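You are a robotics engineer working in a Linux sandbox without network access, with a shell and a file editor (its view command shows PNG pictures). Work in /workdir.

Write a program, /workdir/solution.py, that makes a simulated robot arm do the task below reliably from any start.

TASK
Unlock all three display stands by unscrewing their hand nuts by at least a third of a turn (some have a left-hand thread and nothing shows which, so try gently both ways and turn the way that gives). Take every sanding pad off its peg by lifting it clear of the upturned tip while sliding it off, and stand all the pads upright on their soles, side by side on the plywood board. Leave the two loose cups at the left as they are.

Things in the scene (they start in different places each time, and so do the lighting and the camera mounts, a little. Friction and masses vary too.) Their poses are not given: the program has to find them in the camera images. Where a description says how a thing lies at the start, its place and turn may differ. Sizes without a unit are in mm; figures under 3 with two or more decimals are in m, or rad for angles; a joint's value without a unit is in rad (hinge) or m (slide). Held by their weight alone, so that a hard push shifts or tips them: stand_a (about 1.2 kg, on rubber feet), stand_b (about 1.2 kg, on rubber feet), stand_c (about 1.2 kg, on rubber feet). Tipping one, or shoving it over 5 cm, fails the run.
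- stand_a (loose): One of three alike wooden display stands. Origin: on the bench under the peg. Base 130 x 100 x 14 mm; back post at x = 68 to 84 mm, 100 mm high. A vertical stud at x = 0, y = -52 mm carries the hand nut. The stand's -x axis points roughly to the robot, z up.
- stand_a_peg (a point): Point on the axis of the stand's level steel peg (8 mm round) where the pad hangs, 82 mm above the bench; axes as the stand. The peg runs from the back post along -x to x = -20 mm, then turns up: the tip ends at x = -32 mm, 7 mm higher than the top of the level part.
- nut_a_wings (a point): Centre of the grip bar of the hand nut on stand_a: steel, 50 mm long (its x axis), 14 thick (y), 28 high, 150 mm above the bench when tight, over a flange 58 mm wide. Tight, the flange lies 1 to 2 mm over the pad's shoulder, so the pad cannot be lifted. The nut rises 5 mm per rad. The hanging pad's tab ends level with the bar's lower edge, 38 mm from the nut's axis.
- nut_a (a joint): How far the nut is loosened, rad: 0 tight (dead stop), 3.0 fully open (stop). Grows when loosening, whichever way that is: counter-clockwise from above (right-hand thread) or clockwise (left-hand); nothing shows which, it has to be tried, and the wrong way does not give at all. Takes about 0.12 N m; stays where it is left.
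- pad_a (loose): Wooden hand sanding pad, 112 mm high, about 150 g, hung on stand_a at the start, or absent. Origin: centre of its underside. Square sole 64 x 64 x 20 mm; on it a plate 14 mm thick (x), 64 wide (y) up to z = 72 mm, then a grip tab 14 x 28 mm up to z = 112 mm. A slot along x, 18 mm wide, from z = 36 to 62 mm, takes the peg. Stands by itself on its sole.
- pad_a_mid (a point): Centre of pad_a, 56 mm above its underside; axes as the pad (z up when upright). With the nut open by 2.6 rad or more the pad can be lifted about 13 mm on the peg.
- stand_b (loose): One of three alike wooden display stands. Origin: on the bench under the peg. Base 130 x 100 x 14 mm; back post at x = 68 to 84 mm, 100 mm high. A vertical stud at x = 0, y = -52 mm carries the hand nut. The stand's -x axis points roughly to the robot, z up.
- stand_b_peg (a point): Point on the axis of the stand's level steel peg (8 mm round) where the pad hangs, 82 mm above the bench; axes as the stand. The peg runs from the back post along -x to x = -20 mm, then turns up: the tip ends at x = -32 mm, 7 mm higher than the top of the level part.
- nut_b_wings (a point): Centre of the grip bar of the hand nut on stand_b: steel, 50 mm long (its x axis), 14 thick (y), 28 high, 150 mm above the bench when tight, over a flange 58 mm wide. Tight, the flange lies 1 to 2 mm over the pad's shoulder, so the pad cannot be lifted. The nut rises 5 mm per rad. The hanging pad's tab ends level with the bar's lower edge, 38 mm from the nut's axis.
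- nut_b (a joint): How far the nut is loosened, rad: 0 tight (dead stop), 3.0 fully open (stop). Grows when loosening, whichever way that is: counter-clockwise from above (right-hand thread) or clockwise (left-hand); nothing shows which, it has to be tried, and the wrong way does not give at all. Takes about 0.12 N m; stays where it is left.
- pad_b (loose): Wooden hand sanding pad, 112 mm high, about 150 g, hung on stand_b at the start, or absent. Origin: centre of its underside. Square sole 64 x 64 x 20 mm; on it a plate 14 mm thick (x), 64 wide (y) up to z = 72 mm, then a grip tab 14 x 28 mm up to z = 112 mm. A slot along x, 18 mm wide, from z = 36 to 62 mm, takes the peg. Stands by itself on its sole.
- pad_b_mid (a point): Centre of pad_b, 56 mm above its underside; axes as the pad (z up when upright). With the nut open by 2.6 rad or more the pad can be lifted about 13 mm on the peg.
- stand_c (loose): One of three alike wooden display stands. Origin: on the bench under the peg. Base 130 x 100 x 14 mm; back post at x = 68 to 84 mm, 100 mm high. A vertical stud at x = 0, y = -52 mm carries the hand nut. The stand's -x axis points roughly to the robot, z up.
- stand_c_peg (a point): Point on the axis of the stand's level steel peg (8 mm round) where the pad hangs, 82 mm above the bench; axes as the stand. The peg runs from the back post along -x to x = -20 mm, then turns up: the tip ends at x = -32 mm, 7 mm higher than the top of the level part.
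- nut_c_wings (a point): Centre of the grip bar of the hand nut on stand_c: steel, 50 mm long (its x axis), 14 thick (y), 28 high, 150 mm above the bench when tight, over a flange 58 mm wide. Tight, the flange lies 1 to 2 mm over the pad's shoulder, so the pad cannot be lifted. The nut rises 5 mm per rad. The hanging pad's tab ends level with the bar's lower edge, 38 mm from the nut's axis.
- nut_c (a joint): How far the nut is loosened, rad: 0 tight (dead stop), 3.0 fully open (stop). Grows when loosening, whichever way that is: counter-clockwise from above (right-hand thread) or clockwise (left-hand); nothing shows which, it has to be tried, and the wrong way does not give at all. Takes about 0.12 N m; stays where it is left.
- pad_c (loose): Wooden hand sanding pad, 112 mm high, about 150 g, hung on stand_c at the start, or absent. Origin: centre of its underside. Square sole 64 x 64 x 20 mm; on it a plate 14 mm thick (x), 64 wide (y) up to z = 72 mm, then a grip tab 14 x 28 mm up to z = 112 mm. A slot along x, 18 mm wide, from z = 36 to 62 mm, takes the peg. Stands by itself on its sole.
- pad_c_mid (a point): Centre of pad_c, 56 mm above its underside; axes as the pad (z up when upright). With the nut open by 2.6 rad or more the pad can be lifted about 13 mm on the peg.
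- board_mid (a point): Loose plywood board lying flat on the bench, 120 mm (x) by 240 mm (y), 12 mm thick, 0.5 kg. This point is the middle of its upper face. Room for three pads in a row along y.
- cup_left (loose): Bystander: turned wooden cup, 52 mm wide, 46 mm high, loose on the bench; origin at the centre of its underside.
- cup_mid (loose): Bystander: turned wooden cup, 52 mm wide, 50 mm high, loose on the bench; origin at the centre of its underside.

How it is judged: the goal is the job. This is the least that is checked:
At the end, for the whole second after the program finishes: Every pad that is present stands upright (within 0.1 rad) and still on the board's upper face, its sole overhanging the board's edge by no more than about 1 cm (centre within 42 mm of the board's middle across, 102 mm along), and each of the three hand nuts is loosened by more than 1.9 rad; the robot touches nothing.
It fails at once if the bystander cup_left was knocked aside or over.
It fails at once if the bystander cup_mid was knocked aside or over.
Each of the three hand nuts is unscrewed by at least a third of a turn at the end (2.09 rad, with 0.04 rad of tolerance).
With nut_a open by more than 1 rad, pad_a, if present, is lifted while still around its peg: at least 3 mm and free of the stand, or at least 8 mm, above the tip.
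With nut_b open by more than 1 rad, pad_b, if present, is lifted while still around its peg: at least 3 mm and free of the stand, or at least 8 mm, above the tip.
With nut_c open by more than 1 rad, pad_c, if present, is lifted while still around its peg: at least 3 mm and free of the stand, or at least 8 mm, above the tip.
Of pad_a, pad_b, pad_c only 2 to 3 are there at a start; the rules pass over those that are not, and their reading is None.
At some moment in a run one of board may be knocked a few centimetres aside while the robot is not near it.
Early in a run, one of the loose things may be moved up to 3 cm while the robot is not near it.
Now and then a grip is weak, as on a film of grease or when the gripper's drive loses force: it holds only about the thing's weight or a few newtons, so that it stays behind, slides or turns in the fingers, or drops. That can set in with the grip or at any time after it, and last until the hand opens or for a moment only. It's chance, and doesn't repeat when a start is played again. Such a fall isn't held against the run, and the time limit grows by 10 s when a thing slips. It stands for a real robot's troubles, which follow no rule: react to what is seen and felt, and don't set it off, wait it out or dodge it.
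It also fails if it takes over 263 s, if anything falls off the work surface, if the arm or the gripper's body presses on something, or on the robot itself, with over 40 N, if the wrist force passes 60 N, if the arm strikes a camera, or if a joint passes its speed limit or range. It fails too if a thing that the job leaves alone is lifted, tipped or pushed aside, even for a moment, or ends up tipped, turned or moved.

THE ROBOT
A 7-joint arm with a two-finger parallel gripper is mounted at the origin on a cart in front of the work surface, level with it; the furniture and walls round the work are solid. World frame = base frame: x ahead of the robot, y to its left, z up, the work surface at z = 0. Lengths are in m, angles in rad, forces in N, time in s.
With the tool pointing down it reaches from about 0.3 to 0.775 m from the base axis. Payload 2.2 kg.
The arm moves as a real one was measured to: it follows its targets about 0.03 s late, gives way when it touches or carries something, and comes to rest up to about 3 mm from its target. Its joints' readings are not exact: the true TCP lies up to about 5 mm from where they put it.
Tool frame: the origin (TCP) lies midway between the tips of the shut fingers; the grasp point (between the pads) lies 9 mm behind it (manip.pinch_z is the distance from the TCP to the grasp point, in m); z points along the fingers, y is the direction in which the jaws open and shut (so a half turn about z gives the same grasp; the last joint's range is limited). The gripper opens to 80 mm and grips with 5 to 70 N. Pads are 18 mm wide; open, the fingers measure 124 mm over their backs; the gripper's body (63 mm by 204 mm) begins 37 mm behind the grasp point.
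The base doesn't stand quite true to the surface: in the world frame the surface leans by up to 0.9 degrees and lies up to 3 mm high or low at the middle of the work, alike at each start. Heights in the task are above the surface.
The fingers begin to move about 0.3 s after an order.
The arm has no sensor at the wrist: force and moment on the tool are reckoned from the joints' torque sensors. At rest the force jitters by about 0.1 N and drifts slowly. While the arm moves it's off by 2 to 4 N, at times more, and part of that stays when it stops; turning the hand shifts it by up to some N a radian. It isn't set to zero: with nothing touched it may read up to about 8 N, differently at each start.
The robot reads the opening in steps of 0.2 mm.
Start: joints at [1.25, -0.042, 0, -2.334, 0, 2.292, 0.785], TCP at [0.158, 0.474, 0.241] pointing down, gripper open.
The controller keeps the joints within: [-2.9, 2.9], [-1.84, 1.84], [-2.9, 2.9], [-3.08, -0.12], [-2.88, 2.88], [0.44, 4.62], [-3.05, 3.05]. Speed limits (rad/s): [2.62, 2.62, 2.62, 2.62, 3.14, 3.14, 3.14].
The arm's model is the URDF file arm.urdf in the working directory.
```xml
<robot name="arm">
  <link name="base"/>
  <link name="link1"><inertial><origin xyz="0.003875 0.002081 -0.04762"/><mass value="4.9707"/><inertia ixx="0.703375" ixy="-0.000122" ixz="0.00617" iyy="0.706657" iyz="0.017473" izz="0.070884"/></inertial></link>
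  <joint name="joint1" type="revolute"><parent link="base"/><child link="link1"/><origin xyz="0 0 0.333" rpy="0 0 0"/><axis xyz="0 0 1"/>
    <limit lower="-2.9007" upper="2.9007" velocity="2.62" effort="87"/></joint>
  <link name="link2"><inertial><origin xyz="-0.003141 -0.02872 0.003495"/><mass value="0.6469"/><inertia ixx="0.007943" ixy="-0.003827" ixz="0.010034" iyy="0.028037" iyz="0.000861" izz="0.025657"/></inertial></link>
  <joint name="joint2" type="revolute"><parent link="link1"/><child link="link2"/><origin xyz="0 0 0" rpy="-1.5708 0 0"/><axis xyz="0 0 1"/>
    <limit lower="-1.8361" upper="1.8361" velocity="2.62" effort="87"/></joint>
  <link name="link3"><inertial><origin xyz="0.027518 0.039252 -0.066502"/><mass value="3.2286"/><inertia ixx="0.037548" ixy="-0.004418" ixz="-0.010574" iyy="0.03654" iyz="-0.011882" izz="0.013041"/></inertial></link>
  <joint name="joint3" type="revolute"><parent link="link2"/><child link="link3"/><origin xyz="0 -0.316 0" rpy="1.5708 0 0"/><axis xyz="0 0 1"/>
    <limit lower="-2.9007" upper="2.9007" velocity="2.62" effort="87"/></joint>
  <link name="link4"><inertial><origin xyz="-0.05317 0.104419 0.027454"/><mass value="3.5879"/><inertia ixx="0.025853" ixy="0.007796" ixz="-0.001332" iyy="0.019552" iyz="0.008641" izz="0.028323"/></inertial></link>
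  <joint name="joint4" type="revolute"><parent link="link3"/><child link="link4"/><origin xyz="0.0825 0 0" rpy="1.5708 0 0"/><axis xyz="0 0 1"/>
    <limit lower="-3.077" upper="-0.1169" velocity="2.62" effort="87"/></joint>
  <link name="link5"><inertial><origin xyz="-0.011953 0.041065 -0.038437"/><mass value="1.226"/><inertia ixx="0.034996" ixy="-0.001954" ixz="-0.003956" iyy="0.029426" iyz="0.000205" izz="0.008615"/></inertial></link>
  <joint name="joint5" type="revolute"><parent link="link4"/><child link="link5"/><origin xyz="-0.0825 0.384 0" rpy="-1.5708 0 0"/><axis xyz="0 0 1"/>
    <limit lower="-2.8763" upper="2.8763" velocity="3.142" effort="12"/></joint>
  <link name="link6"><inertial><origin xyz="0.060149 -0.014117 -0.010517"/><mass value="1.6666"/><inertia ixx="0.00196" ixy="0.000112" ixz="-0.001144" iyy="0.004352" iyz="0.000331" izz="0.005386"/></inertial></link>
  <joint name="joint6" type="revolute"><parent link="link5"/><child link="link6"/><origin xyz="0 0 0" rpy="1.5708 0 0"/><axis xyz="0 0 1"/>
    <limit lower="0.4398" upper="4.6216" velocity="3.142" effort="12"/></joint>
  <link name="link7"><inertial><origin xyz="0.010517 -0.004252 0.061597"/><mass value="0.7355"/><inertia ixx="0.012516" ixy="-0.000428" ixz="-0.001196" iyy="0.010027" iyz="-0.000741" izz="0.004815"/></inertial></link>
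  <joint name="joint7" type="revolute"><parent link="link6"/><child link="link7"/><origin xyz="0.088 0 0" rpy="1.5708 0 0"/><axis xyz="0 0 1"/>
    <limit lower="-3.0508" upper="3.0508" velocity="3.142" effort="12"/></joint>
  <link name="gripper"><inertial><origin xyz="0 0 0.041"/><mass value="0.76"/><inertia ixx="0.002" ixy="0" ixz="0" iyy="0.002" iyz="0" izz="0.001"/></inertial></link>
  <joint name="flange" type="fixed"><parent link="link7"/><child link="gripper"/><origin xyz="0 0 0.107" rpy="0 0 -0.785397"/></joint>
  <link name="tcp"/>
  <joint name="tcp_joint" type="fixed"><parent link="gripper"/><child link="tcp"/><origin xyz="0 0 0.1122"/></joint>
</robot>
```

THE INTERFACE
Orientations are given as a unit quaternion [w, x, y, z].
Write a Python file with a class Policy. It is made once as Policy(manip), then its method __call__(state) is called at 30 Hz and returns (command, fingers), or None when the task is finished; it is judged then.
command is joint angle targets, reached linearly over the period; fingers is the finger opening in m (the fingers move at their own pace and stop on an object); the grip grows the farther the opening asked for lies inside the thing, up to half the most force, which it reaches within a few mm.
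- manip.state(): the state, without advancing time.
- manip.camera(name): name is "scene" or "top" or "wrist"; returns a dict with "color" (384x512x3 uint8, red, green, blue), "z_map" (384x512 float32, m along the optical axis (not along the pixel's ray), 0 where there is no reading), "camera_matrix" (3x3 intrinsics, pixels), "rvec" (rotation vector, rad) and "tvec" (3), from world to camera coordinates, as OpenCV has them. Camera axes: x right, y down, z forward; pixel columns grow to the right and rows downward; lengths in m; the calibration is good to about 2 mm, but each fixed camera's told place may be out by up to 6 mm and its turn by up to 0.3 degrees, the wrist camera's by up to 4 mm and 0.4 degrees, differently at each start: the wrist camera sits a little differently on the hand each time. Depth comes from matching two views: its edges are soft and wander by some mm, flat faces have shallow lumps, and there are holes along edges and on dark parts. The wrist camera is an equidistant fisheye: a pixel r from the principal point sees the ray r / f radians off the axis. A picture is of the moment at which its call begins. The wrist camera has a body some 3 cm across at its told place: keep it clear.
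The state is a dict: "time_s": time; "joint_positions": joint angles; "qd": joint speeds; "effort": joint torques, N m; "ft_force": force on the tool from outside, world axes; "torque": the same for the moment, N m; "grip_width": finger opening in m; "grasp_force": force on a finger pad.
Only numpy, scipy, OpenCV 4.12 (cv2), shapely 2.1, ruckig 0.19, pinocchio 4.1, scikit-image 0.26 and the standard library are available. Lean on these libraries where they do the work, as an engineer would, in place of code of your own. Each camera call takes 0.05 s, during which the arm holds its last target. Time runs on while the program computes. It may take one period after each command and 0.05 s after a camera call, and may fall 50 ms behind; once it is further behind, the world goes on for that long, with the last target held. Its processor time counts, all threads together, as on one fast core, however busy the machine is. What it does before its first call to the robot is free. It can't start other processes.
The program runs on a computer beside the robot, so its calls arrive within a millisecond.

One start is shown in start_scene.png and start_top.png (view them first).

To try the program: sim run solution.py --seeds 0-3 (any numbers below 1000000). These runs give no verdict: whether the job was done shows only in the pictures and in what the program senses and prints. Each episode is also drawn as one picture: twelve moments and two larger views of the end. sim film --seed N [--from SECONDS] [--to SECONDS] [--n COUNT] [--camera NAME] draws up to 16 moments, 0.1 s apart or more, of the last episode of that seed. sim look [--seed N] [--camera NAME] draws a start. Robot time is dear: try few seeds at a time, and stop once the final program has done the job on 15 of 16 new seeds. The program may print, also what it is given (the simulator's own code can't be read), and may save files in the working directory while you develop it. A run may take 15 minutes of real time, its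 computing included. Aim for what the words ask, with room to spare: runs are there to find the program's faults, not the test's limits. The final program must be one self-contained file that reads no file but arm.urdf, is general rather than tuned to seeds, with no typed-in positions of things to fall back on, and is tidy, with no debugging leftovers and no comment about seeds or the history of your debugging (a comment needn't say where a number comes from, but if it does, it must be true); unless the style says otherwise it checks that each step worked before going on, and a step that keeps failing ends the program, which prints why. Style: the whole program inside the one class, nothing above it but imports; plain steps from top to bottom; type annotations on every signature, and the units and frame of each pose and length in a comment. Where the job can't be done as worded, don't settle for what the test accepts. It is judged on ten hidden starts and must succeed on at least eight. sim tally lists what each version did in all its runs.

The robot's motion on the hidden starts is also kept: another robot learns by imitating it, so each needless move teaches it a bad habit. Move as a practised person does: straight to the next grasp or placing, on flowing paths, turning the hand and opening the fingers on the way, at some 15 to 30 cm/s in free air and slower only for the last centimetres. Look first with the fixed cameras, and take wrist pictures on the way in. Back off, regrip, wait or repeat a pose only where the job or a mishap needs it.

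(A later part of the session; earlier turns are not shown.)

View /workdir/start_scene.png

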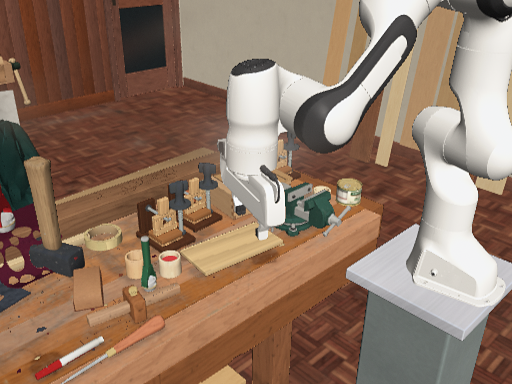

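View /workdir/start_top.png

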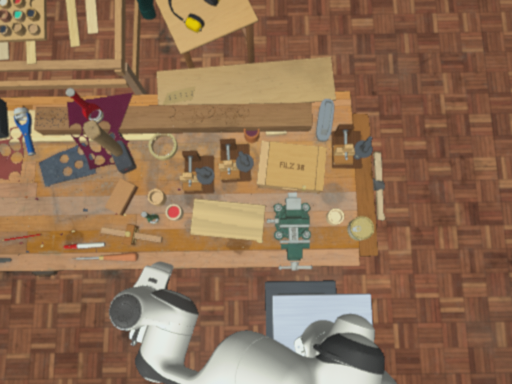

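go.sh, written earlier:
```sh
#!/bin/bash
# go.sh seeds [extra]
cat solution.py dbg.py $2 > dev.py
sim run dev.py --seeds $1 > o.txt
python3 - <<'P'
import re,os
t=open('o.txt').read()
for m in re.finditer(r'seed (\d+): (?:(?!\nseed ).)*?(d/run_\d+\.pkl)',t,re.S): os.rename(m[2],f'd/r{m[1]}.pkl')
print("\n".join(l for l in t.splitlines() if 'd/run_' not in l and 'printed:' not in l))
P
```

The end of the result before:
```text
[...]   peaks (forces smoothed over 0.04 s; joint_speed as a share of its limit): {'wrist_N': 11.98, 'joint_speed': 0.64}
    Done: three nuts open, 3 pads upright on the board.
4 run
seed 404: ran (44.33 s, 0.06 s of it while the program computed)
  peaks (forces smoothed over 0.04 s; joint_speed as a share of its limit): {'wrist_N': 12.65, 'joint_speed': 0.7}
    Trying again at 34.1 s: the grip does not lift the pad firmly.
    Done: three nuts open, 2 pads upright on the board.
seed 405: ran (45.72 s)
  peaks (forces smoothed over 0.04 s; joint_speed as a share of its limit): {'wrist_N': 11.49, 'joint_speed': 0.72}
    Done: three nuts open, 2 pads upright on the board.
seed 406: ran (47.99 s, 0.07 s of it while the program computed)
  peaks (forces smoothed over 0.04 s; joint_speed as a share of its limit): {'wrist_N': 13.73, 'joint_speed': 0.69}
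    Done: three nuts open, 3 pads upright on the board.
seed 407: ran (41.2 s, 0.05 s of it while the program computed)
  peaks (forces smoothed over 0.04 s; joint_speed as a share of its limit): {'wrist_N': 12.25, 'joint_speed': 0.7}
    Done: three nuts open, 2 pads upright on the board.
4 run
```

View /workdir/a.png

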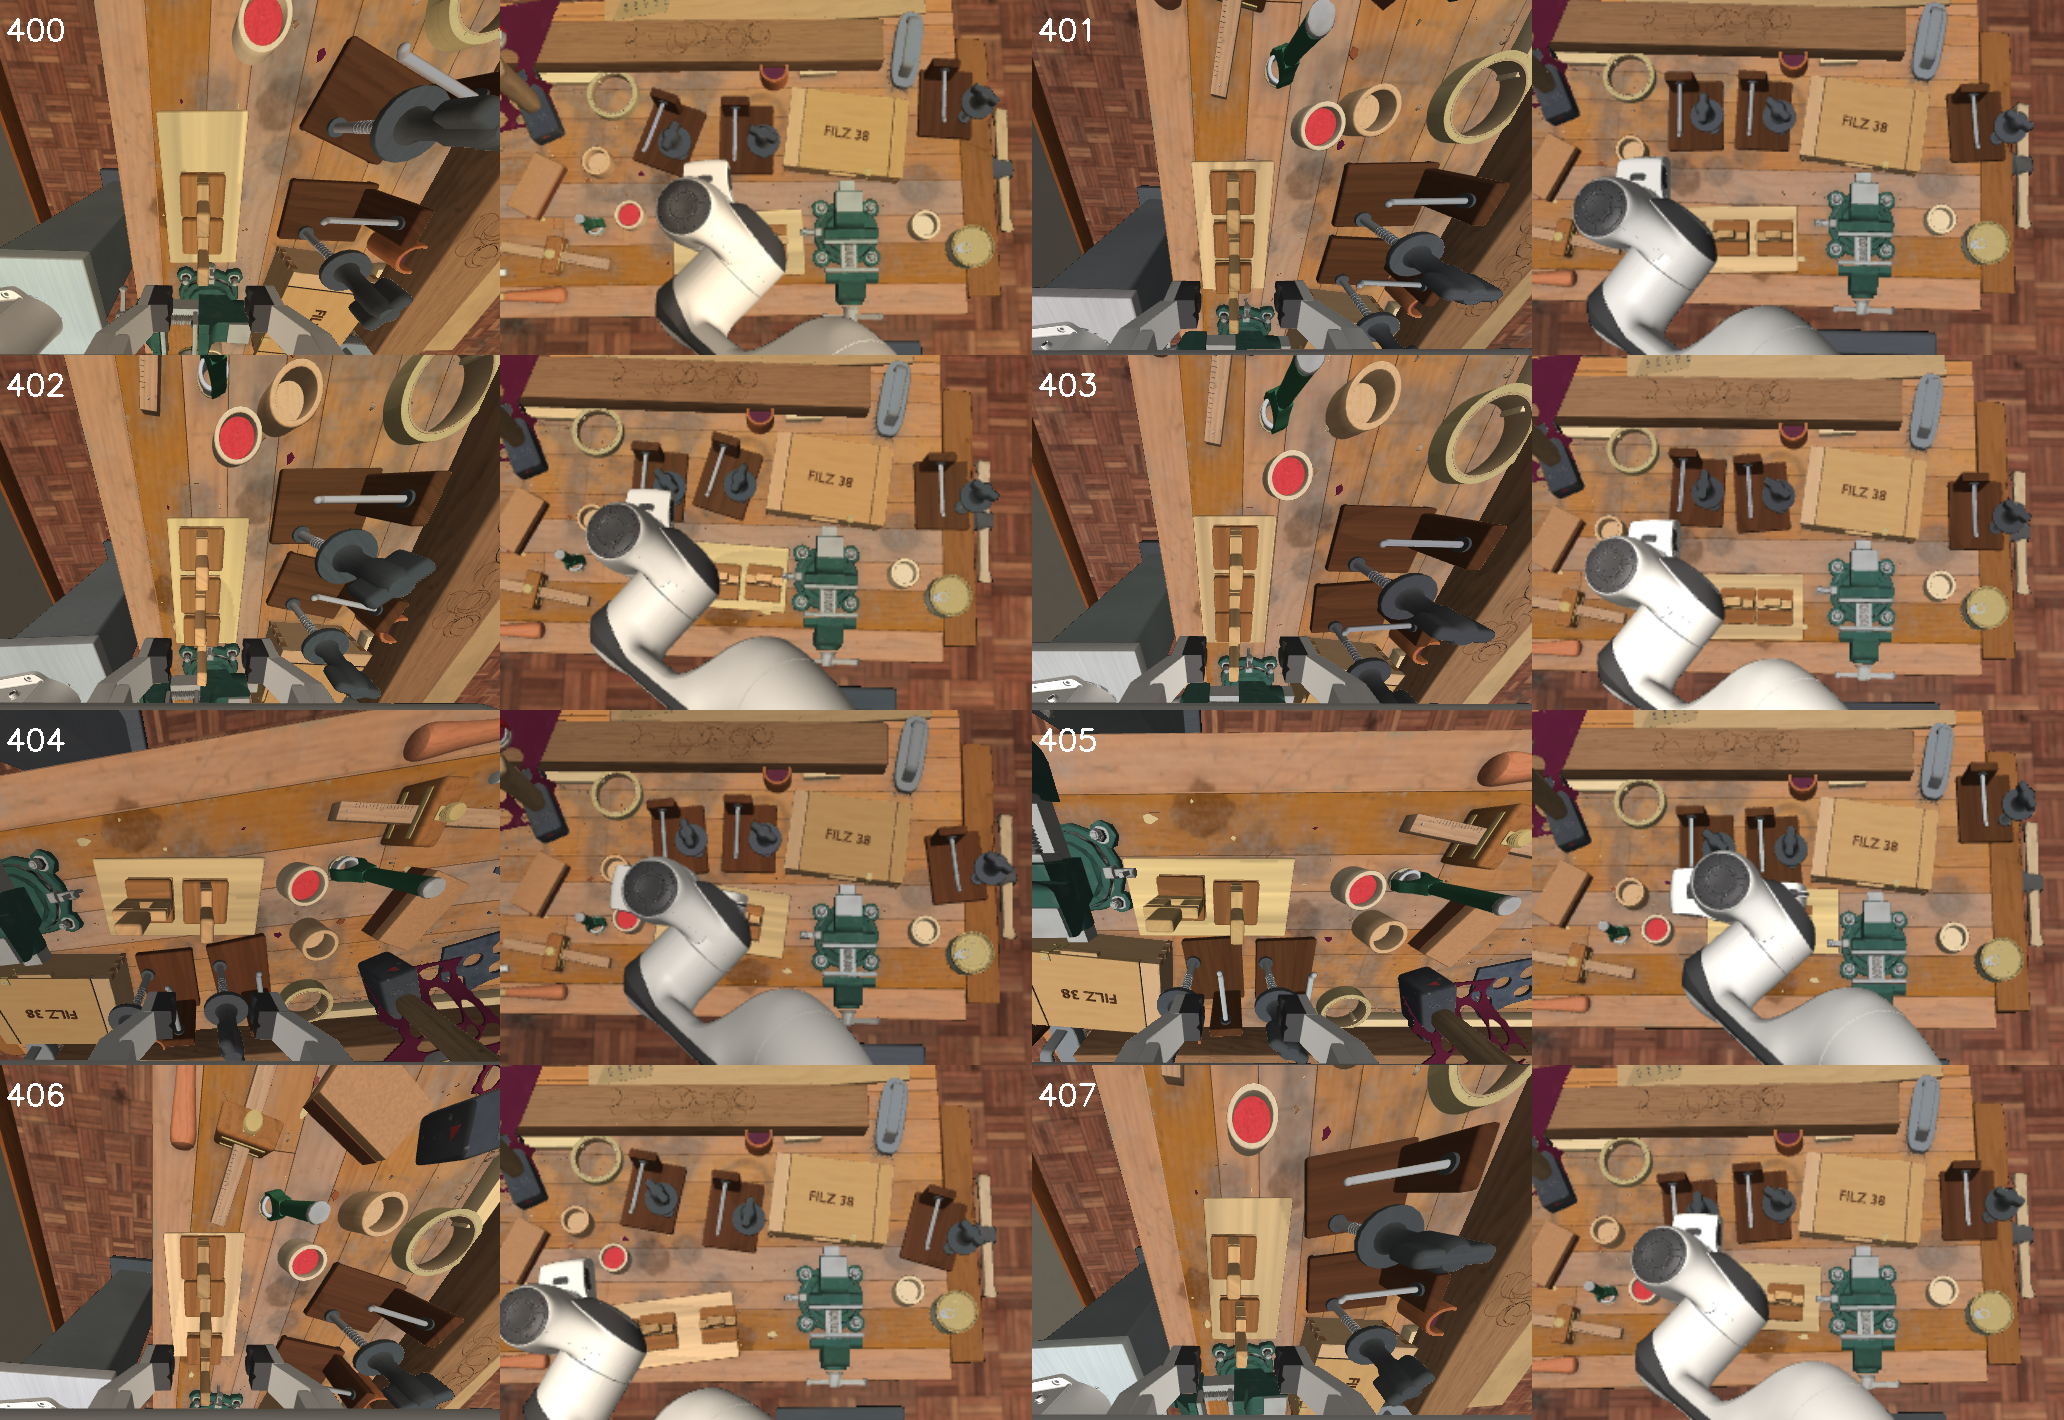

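```bash
cd /workdir && (sim run solution.py --seeds 408-411; sim run solution.py --seeds 412-415) | grep -v -E "drawn|printed:"; python3 ends.py 408 409 410 411 412 413 414 415
```

View /workdir/a.png

```text
seed 408: ran (58.11 s, 0.09 s of it while the program computed)
  peaks (forces smoothed over 0.04 s; joint_speed as a share of its limit): {'wrist_N': 12.3, 'joint_speed': 0.64}
    Done: three nuts open, 3 pads upright on the board.
seed 409: ran (47.48 s, 0.08 s of it while the program computed)
  peaks (forces smoothed over 0.04 s; joint_speed as a share of its limit): {'wrist_N': 12.26, 'joint_speed': 0.7}
    Done: three nuts open, 2 pads upright on the board.
seed 410: ran (39.91 s, 0.06 s of it while the program computed)
  peaks (forces smoothed over 0.04 s; joint_speed as a share of its limit): {'wrist_N': 11.84, 'joint_speed': 0.7}
    Trying again at 30.9 s: the grip does not lift the pad firmly.
    Done: three nuts open, 2 pads upright on the board.
seed 411: ran (44.7 s, 0.08 s of it while the program computed)
  peaks (forces smoothed over 0.04 s; joint_speed as a share of its limit): {'wrist_N': 11.61, 'joint_speed': 0.71}
    Done: three nuts open, 3 pads upright on the board.
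4 run
seed 412: ran (40.77 s, 0.07 s of it while the program computed)
  peaks (forces smoothed over 0.04 s; joint_speed as a share of its limit): {'wrist_N': 12.27, 'joint_speed': 0.7}
    Trying again at 6.2 s: the nut gives neither way.
    Done: three nuts open, 2 pads upright on the board.
seed 413: ran (45.07 s)
  peaks (forces smoothed over 0.04 s; joint_speed as a share of its limit): {'wrist_N': 11.37, 'joint_speed': 0.64}
    Done: three nuts open, 2 pads upright on the board.
seed 414: ran (52.38 s)
  peaks (forces smoothed over 0.04 s; joint_speed as a share of its limit): {'wrist_N': 11.57, 'joint_speed': 0.67}
    Done: three nuts open, 3 pads upright on the board.
seed 415: ran (45.83 s, 0.1 s of it while the program computed)
  peaks (forces smoothed over 0.04 s; joint_speed as a share of its limit): {'wrist_N': 12.63, 'joint_speed': 0.65}
    Done: three nuts open, 2 pads upright on the board.
4 run
```

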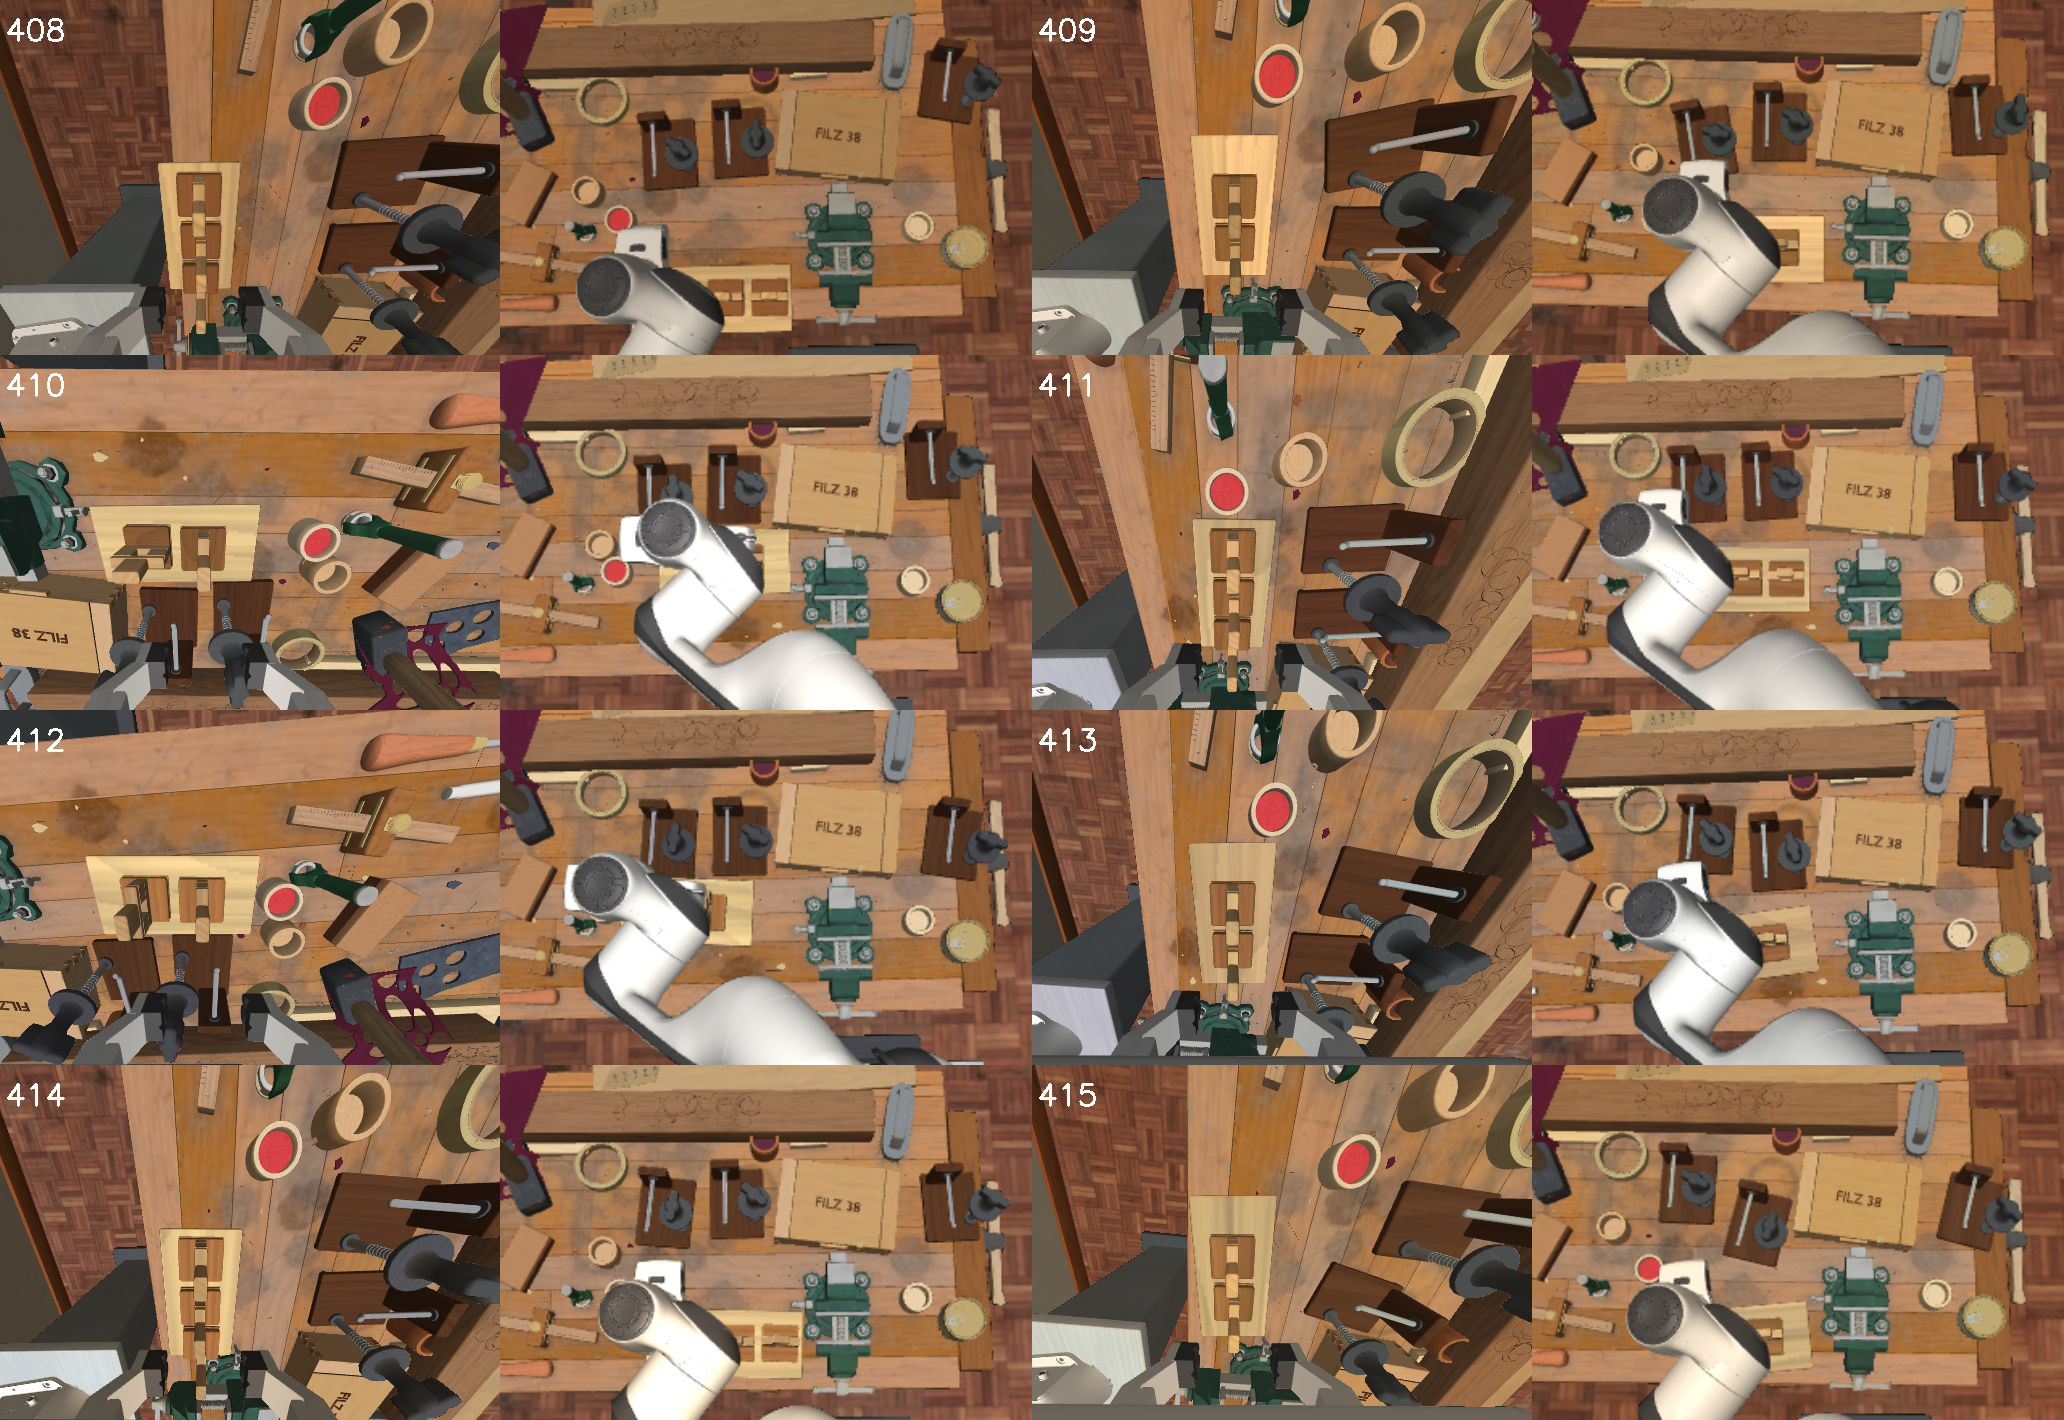

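```bash
cd /workdir && sim tally | tail -22 | cut -c1-260; md5sum solution.py; python3 - <<'E'
import ast,re
s=open('solution.py').read();t=ast.parse(s)
print([type(n).__name__ for n in t.body if not isinstance(n,(ast.Import,ast.ImportFrom))],len(s.splitlines()),max(map(len,s.splitlines())))
for f in ast.walk(t):
    if isinstance(f,ast.FunctionDef):
        if f.returns is None or any(a.annotation is None for a in f.args.args if a.arg!='self'): print('untyped',f.name)
        if len(re.findall(r'\b'+f.name+r'\b',s))<2 and not f.name.startswith('__'): print('unused',f.name)
print(re.findall(r'.*(?:seed|open\(|print\().*',s))
E
sim film --seed 406 --from 17 --to 47.9 --n 16 --camera wrist
```

View /workdir/pics/part_4_406.png

```text
versions 1-8: 59 runs
version 9, dev.py: 3 runs, on seeds 11-13; peak wrist force 12 N, highest fall 84 mm, largest shift of a thing to be left alone 7 mm
version 10, dev.py: 4 runs, on seeds 12-15; peak wrist force 21 N, highest fall 107 mm, largest shift of a thing to be left alone 0 mm
version 11, dev.py: 4 runs, on seeds 15-18; peak wrist force 24 N, highest fall 51 mm, largest shift of a thing to be left alone 0 mm
version 12, dev.py: 4 runs, on seeds 15-18; peak wrist force 12 N, highest fall 22 mm, largest shift of a thing to be left alone 0 mm
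version 13, dev.py: 4 runs, on seeds 100-103; peak wrist force 12 N, highest fall 0 mm, largest shift of a thing to be left alone 0 mm
version 14, solution.py: 8 runs, on seeds 200-207; peak wrist force 27 N, highest fall 29 mm, largest shift of a thing to be left alone 18 mm
version 15, dev.py: 1 runs, on seeds 207; peak wrist force 12 N, highest fall 0 mm, largest shift of a thing to be left alone 18 mm
version 16, dev.py: 3 runs, on seeds 26,103,207; peak wrist force 13 N, highest fall 0 mm, largest shift of a thing to be left alone 18 mm
version 17, dev.py: 3 runs, on seeds 103,311-312; peak wrist force 15 N, highest fall 2 mm, largest shift of a thing to be left alone 5 mm
version 18, solution.py: 16 runs, on seeds 300-315; peak wrist force 16 N, highest fall 2 mm, largest shift of a thing to be left alone 8 mm
version 19, dev.py: 3 runs, on seeds 38-39,312; peak wrist force 13 N, highest fall 0 mm, largest shift of a thing to be left alone 0 mm
version 20, solution.py as it stands: 16 runs, on seeds 400-415; peak wrist force 14 N, highest fall 0 mm, largest shift of a thing to be left alone 32 mm
3e5adff0b616a4d103a66da7e77f3ee9  solution.py
['ClassDef'] 1067 109
['            print(f"Giving up: {reason}.")', '        print(f"Done: three nuts open, {count} pads upright on the board.")', '        print(f"Trying again at {self.state[\'time_s\']:.1f} s: {reason}.")']
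picture: /workdir/pics/part_4_406.png
```

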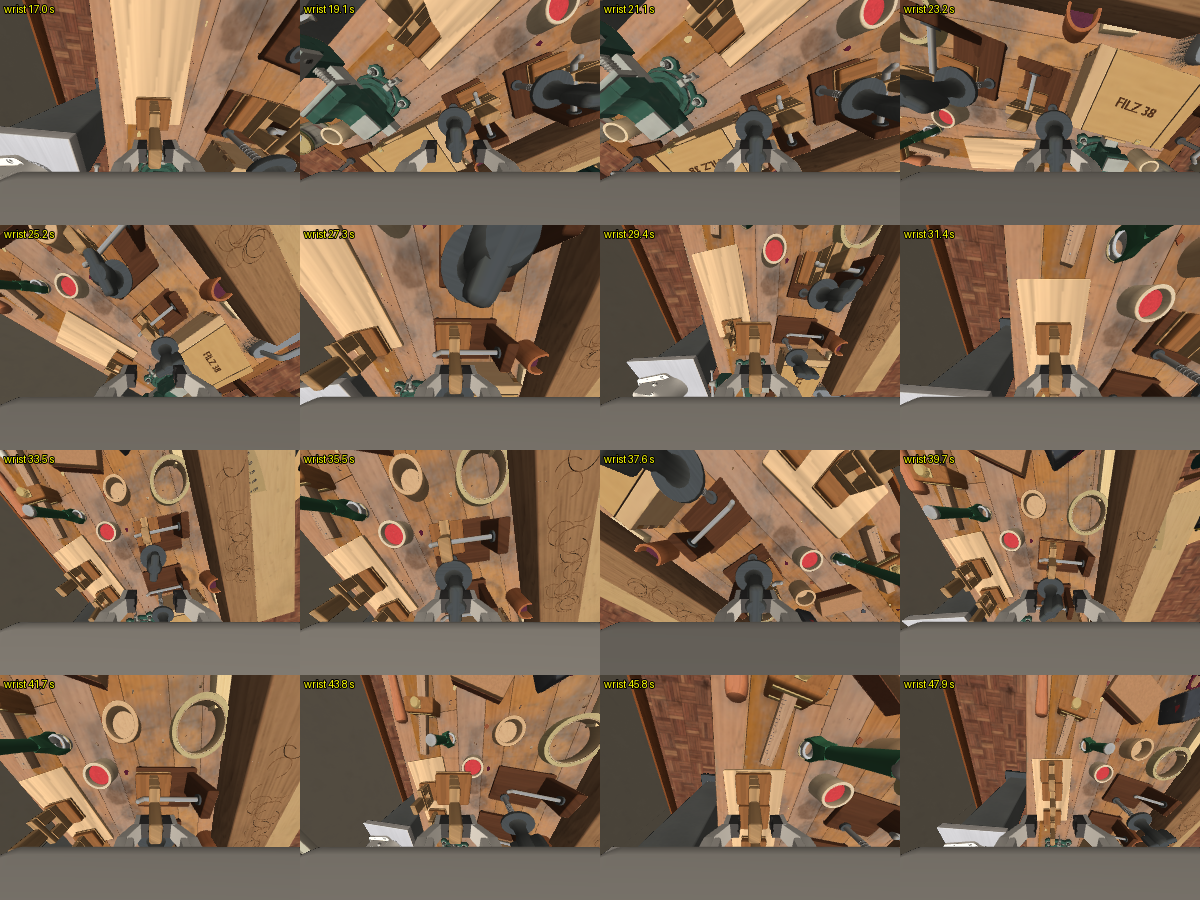

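```bash
cd /workdir && sim tally --help 2>&1 | head; python3 - <<'E'
import cv2,glob,numpy as np
rows=[]
for s in list(range(400,416))+[207]:
    im=cv2.imread(sorted(glob.glob(f'pics/film_*_{s}.png'))[-1])
    fr=[im[225*(k//4):225*(k//4+1),300*(k%4):300*(k%4+1)][125:180,75:140] for k in range(12)]
    r=cv2.resize(np.hstack(fr),None,fx=2.2,fy=2.2,interpolation=cv2.INTER_CUBIC);cv2.putText(r,str(s),(2,18),0,.6,(255,255,255),2);rows.append(r)
    P=[]
    for f in fr:
        f=f.astype(int);m=(f[...,2]>2.3*f[...,1])&(f[...,2]>140);y,x=np.nonzero(m);P.append(f"{x.mean():.1f},{y.mean():.1f}" if len(x)>8 else '-')
    print(s,*P)
cv2.imwrite('a.png',np.vstack(rows))
E
```

View /workdir/a.png

```text
usage: sim tally [-h] [program]

positional arguments:
  program

options:
  -h, --help  show this help message and exit
400 29.6,30.9 29.6,30.9 29.6,30.9 29.6,30.9 29.6,30.9 29.6,30.9 29.6,30.9 29.6,30.9 29.6,30.9 29.6,30.9 29.6,30.9 29.6,30.9
401 25.2,21.7 25.2,21.7 25.2,21.7 25.2,21.7 25.2,21.7 25.2,21.7 25.2,21.7 25.2,21.7 25.2,21.7 25.2,21.7 25.2,21.7 25.2,21.7
402 34.9,29.1 34.9,29.1 34.9,29.1 34.9,29.1 34.9,29.1 34.9,29.1 34.9,29.1 34.9,29.1 34.9,29.1 34.9,29.1 34.9,29.1 34.9,29.1
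403 31.5,24.5 31.5,24.5 31.5,24.5 31.5,24.5 31.5,24.5 31.5,24.5 31.5,24.5 31.5,24.5 31.5,24.5 31.5,24.5 31.5,24.5 31.5,24.5
404 29.5,31.2 29.5,31.2 29.5,31.2 29.5,31.2 29.5,31.2 29.5,31.2 29.5,31.2 29.5,31.2 29.5,31.2 29.5,31.2 29.5,31.2 29.5,31.2
405 32.2,33.5 32.2,33.5 32.2,33.5 32.2,33.5 32.2,33.5 32.2,33.5 32.2,33.5 32.2,33.5 32.2,33.5 32.2,33.5 32.2,33.5 32.2,33.5
406 21.0,25.0 21.0,25.0 21.0,25.0 21.0,25.0 21.0,25.0 21.0,25.0 21.0,25.0 21.0,25.0 21.0,25.0 21.0,25.0 21.0,25.0 21.0,25.0
407 32.4,27.9 32.4,27.9 32.4,27.9 32.4,27.9 32.4,27.9 32.4,27.9 32.4,27.9 32.4,27.9 32.4,27.9 32.4,27.9 32.4,27.9 32.4,27.9
408 30.5,30.0 30.5,30.0 30.5,30.0 30.5,30.0 30.5,30.0 30.5,30.0 30.5,30.0 30.5,30.0 30.5,30.0 30.5,30.0 30.5,30.0 30.5,30.0
409 30.5,27.2 30.5,27.2 30.5,27.2 30.5,27.2 30.5,27.2 30.5,27.2 30.5,27.2 30.5,27.2 30.5,27.2 30.5,27.2 30.5,27.2 30.5,27.2
410 28.5,30.0 28.5,30.0 28.5,30.0 28.5,30.0 28.5,30.0 28.5,30.0 28.5,30.0 28.5,30.0 28.5,30.0 28.5,30.0 28.5,30.0 28.5,30.0
411 32.9,29.8 32.9,29.8 32.9,29.8 32.9,29.8 32.9,29.8 32.9,29.8 32.9,29.8 32.9,29.8 32.9,29.8 32.9,29.8 32.9,29.8 32.9,29.8
412 29.5,29.5 29.5,29.5 29.5,29.5 22.6,30.1 22.6,30.1 22.6,30.1 22.6,30.1 22.6,30.1 22.6,30.1 22.6,30.1 22.6,30.1 22.6,30.1
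413 31.9,31.1 31.9,31.1 31.9,31.1 31.9,31.1 31.9,31.1 31.9,31.1 31.9,31.1 31.9,31.1 31.9,31.1 31.9,31.1 31.9,31.1 31.9,31.1
414 34.6,29.8 34.6,29.8 34.6,29.8 34.6,29.8 34.6,29.8 34.6,29.8 34.6,29.8 34.6,29.8 34.6,29.8 34.6,29.8 34.6,29.8 34.6,29.8
415 36.9,22.8 36.9,22.8 36.9,22.8 36.9,22.8 36.9,22.8 36.9,22.8 36.9,22.8 36.9,22.8 36.9,22.8 36.9,22.8 36.9,22.8 36.9,22.8
207 38.3,24.9 38.3,24.9 38.3,24.9 38.3,24.9 38.3,24.9 38.3,24.9 38.3,24.9 38.3,24.9 38.3,24.9 38.3,24.9 40.7,26.5 40.7,26.5
```

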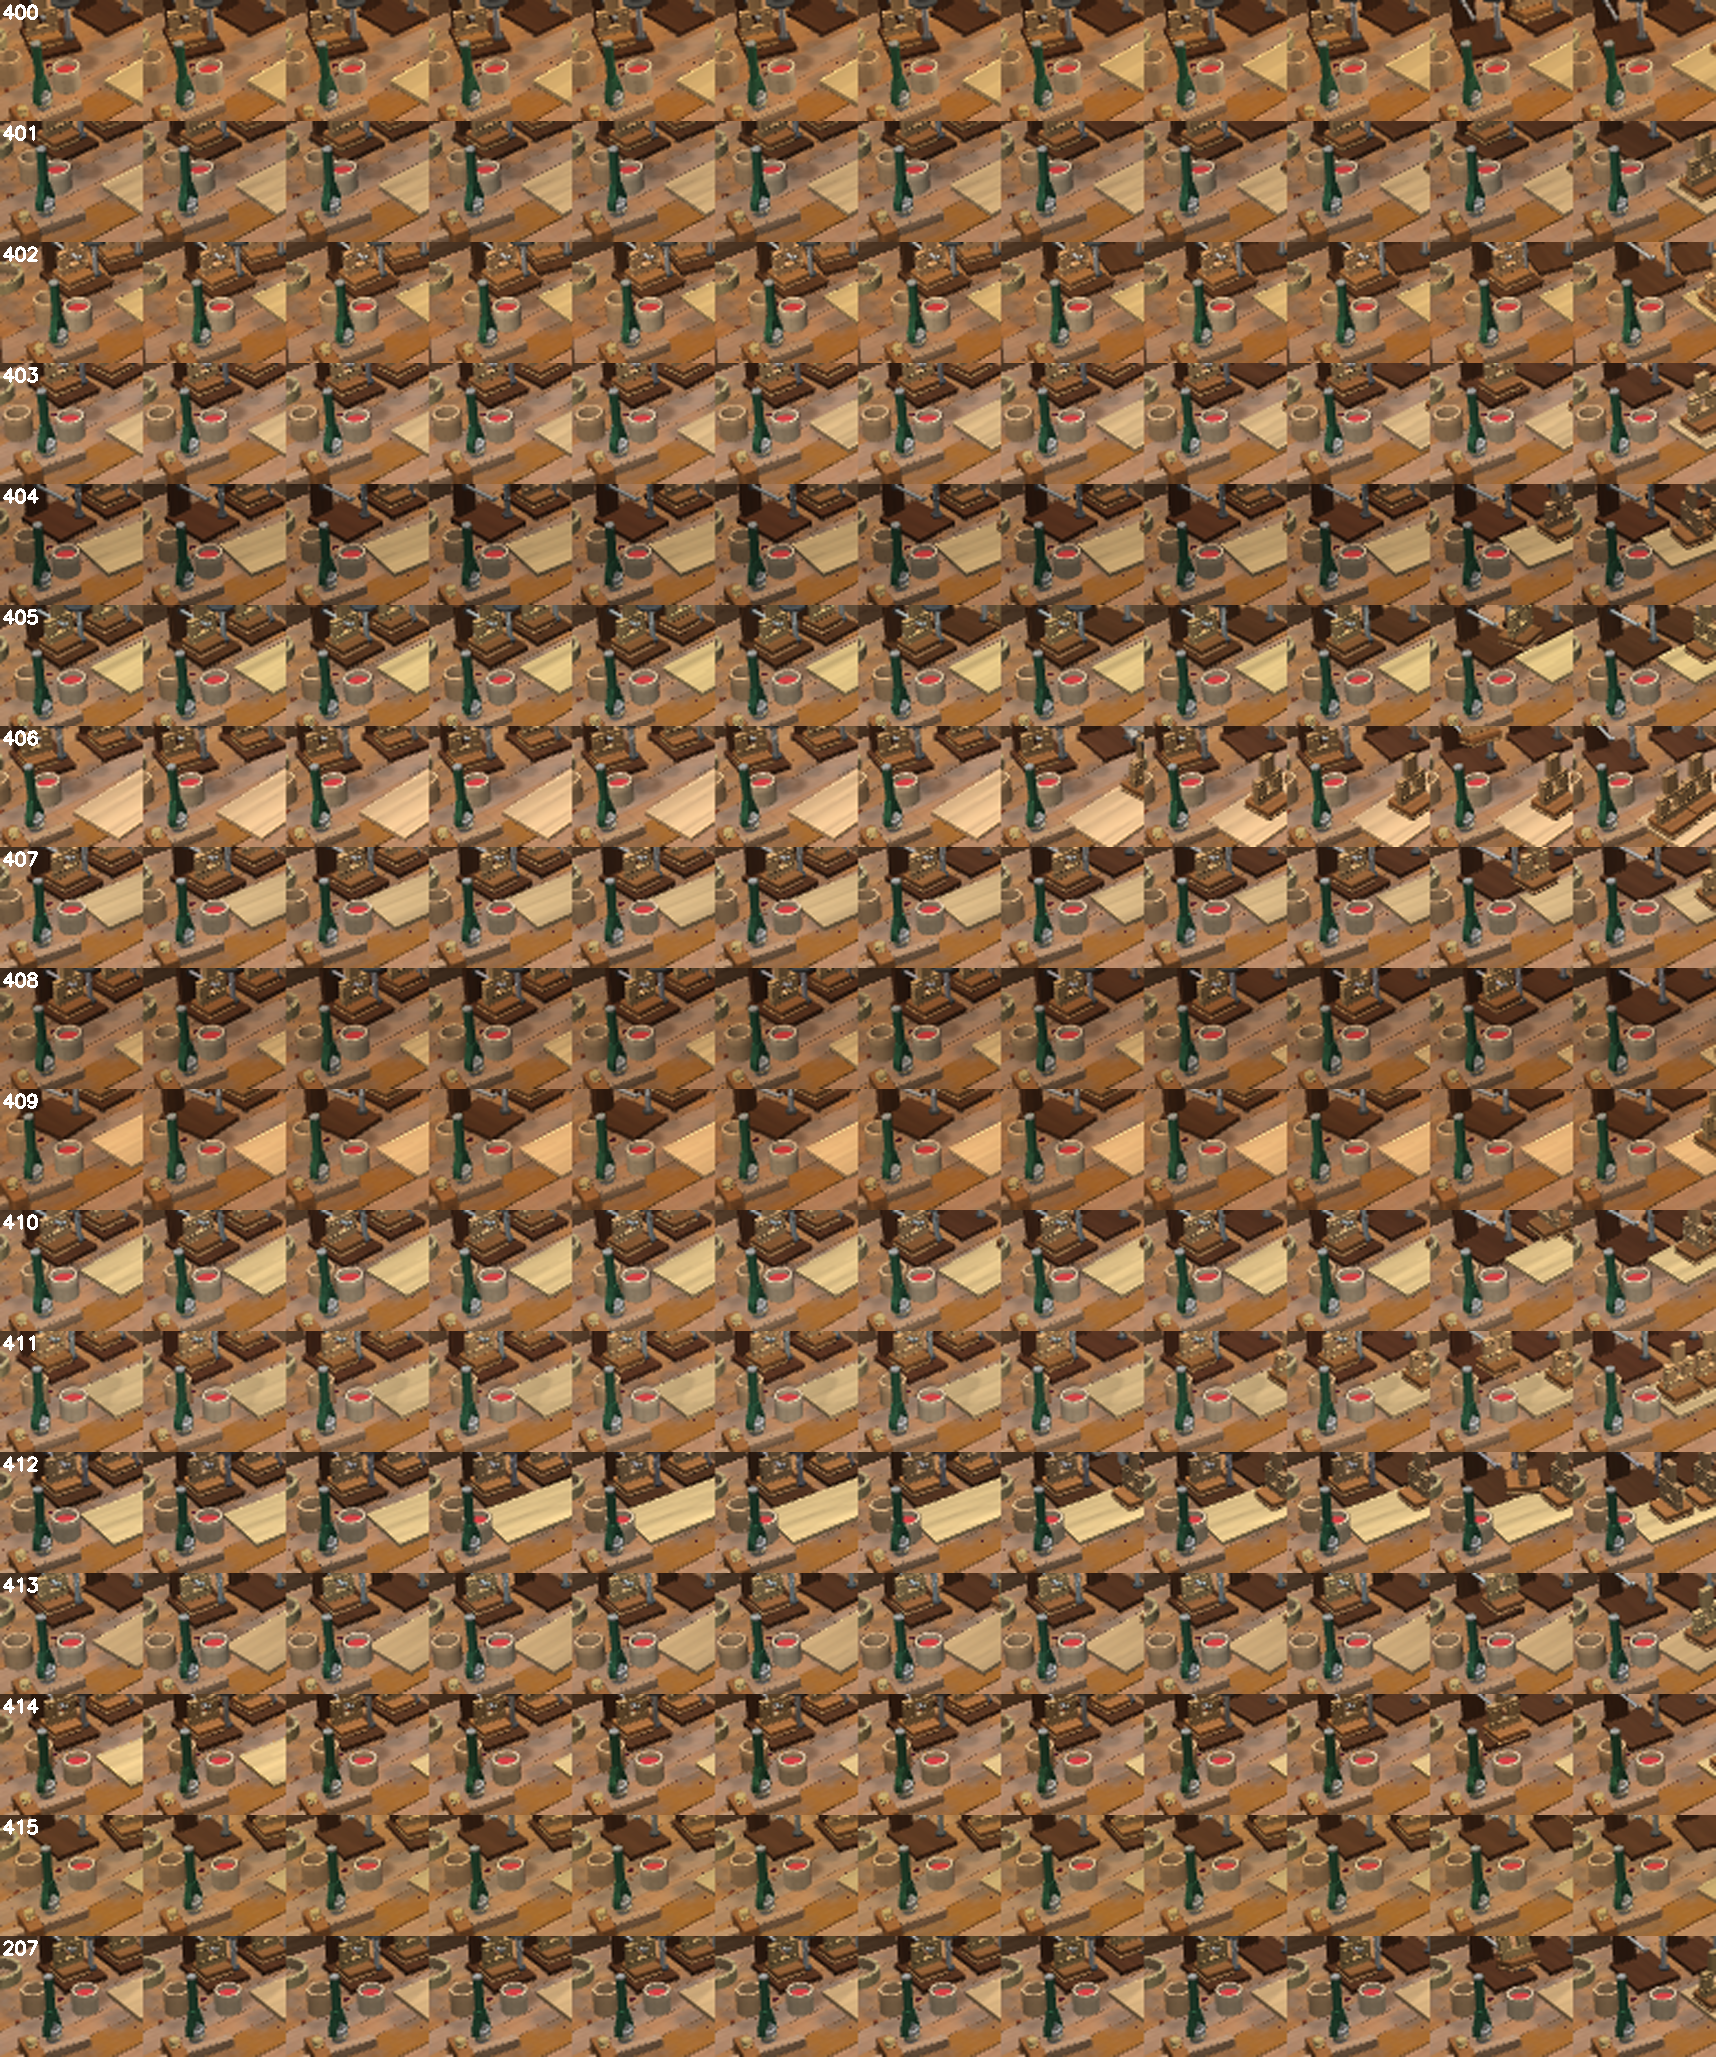

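```bash
cd /workdir && sim film --seed 412 --from 10.4 --to 11.9 --n 8 --camera top; ./go.sh 207; python3 lg.py 207 | grep blocked; sim tally | tail -3 | cut -c1-220; cat > cups.py <<'E'
import cv2,glob,sys,os,numpy as np
for s in sys.argv[1:]:
    im=cv2.imread(max(glob.glob(f'pics/film_*_{s}.png'),key=os.path.getmtime));P=[]
    for k in range(12):
        f=im[225*(k//4):225*(k//4+1),300*(k%4):300*(k%4+1)][125:180,75:140].astype(int)
        y,x=np.nonzero((f[...,2]>2.3*f[...,1])&(f[...,2]>140));P.append(f"{x.mean():.1f},{y.mean():.1f}" if len(x)>3 else '-')
    if len(set(P))>1 or '-' in P: print(s,*P)
E
python3 cups.py $(seq 200 207) $(seq 300 315) 103 26 38 39; ls -t pics/part* | head -1
```

View /workdir/pics/part_5_412.png

```text
picture: /workdir/pics/part_5_412.png
seed 207: ran (50.02 s)
  peaks (forces smoothed over 0.04 s; joint_speed as a share of its limit): {'wrist_N': 12.45, 'joint_speed': 0.75}
    Done: three nuts open, 3 pads upright on the board.
seed 207 drawn, picture: /workdir/pics/film_129_207.png
1 run
 12.75 blocked -85.8
 31.55 blocked -inf
 44.03 blocked -46.8
version 18, solution.py: 16 runs, on seeds 300-315; peak wrist force 16 N, highest fall 2 mm, largest shift of a thing to be left alone 8 mm
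version 19, dev.py: 4 runs, on seeds 38-39,207,312; peak wrist force 13 N, highest fall 0 mm, largest shift of a thing to be left alone 0 mm
version 20, solution.py as it stands: 16 runs, on seeds 400-415; peak wrist force 14 N, highest fall 0 mm, largest shift of a thing to be left alone 32 mm
201 35.9,24.3 35.9,24.3 35.9,24.3 35.9,24.3 35.9,24.3 35.9,24.3 35.9,24.3 35.9,24.3 35.9,24.3 35.9,24.3 36.7,25.6 36.7,25.6
203 27.0,31.0 27.0,31.0 27.0,31.0 27.0,31.0 27.0,31.0 27.0,31.0 25.7,31.2 25.7,31.2 25.7,31.2 25.7,31.2 25.7,31.2 25.7,31.2
310 29.7,25.9 29.7,25.9 29.7,25.9 29.7,25.9 29.7,25.9 29.7,25.9 29.7,25.9 29.7,25.9 29.7,25.9 29.7,25.9 29.7,25.9 30.0,27.0
103 37.5,25.0 37.5,25.0 37.5,25.0 37.5,25.0 37.5,25.0 37.5,25.0 37.5,25.0 37.5,25.0 37.5,25.0 37.5,25.0 36.2,25.5 36.2,25.5
pics/part_5_412.png
```

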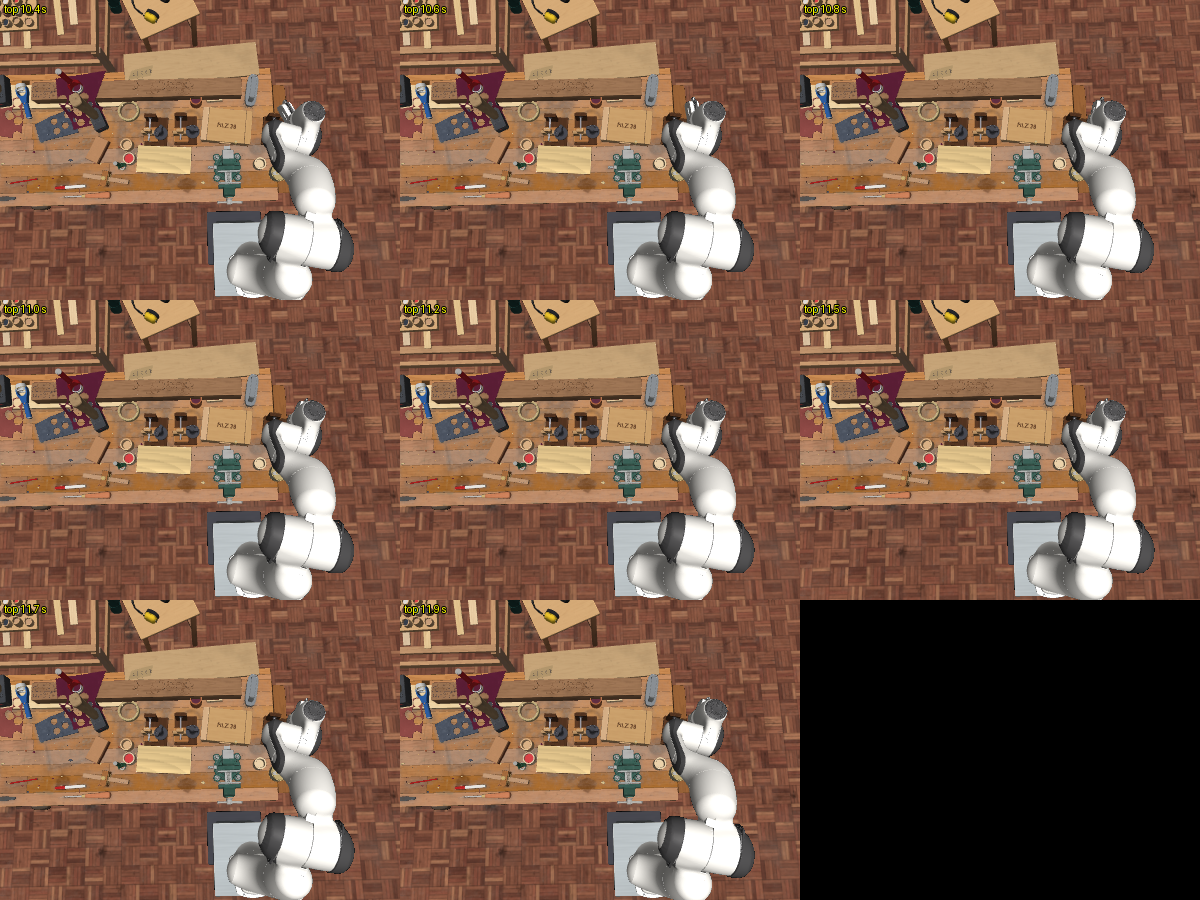

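```bash
cd /workdir && ./go.sh 201; ./go.sh 310; for s in 201 310; do python3 lg.py $s | grep blocked; done; python3 cups.py 201 310; sim tally | tail -2 | cut -c1-220
```

```text
seed 201: ran (45.0 s)
  peaks (forces smoothed over 0.04 s; joint_speed as a share of its limit): {'wrist_N': 12.1, 'joint_speed': 0.72}
    Trying again at 35.7 s: the grip has gone weak.
    Done: three nuts open, 2 pads upright on the board.
seed 201 drawn, picture: /workdir/pics/film_130_201.png
1 run
seed 310: ran (52.12 s, 0.07 s of it while the program computed)
  peaks (forces smoothed over 0.04 s; joint_speed as a share of its limit): {'wrist_N': 11.35, 'joint_speed': 0.7}
    Done: three nuts open, 3 pads upright on the board.
seed 310 drawn, picture: /workdir/pics/film_131_310.png
1 run
 21.72 blocked -115.4
 35.58 blocked -39.5
 38.85 blocked -39.9
 15.48 blocked -125.1
 33.75 blocked -125.5
 46.50 blocked -48.1
version 19, dev.py: 6 runs, on seeds 38-39,201,207,310,312; peak wrist force 13 N, highest fall 1 mm, largest shift of a thing to be left alone 0 mm
version 20, solution.py as it stands: 16 runs, on seeds 400-415; peak wrist force 14 N, highest fall 0 mm, largest shift of a thing to be left alone 32 mm
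```

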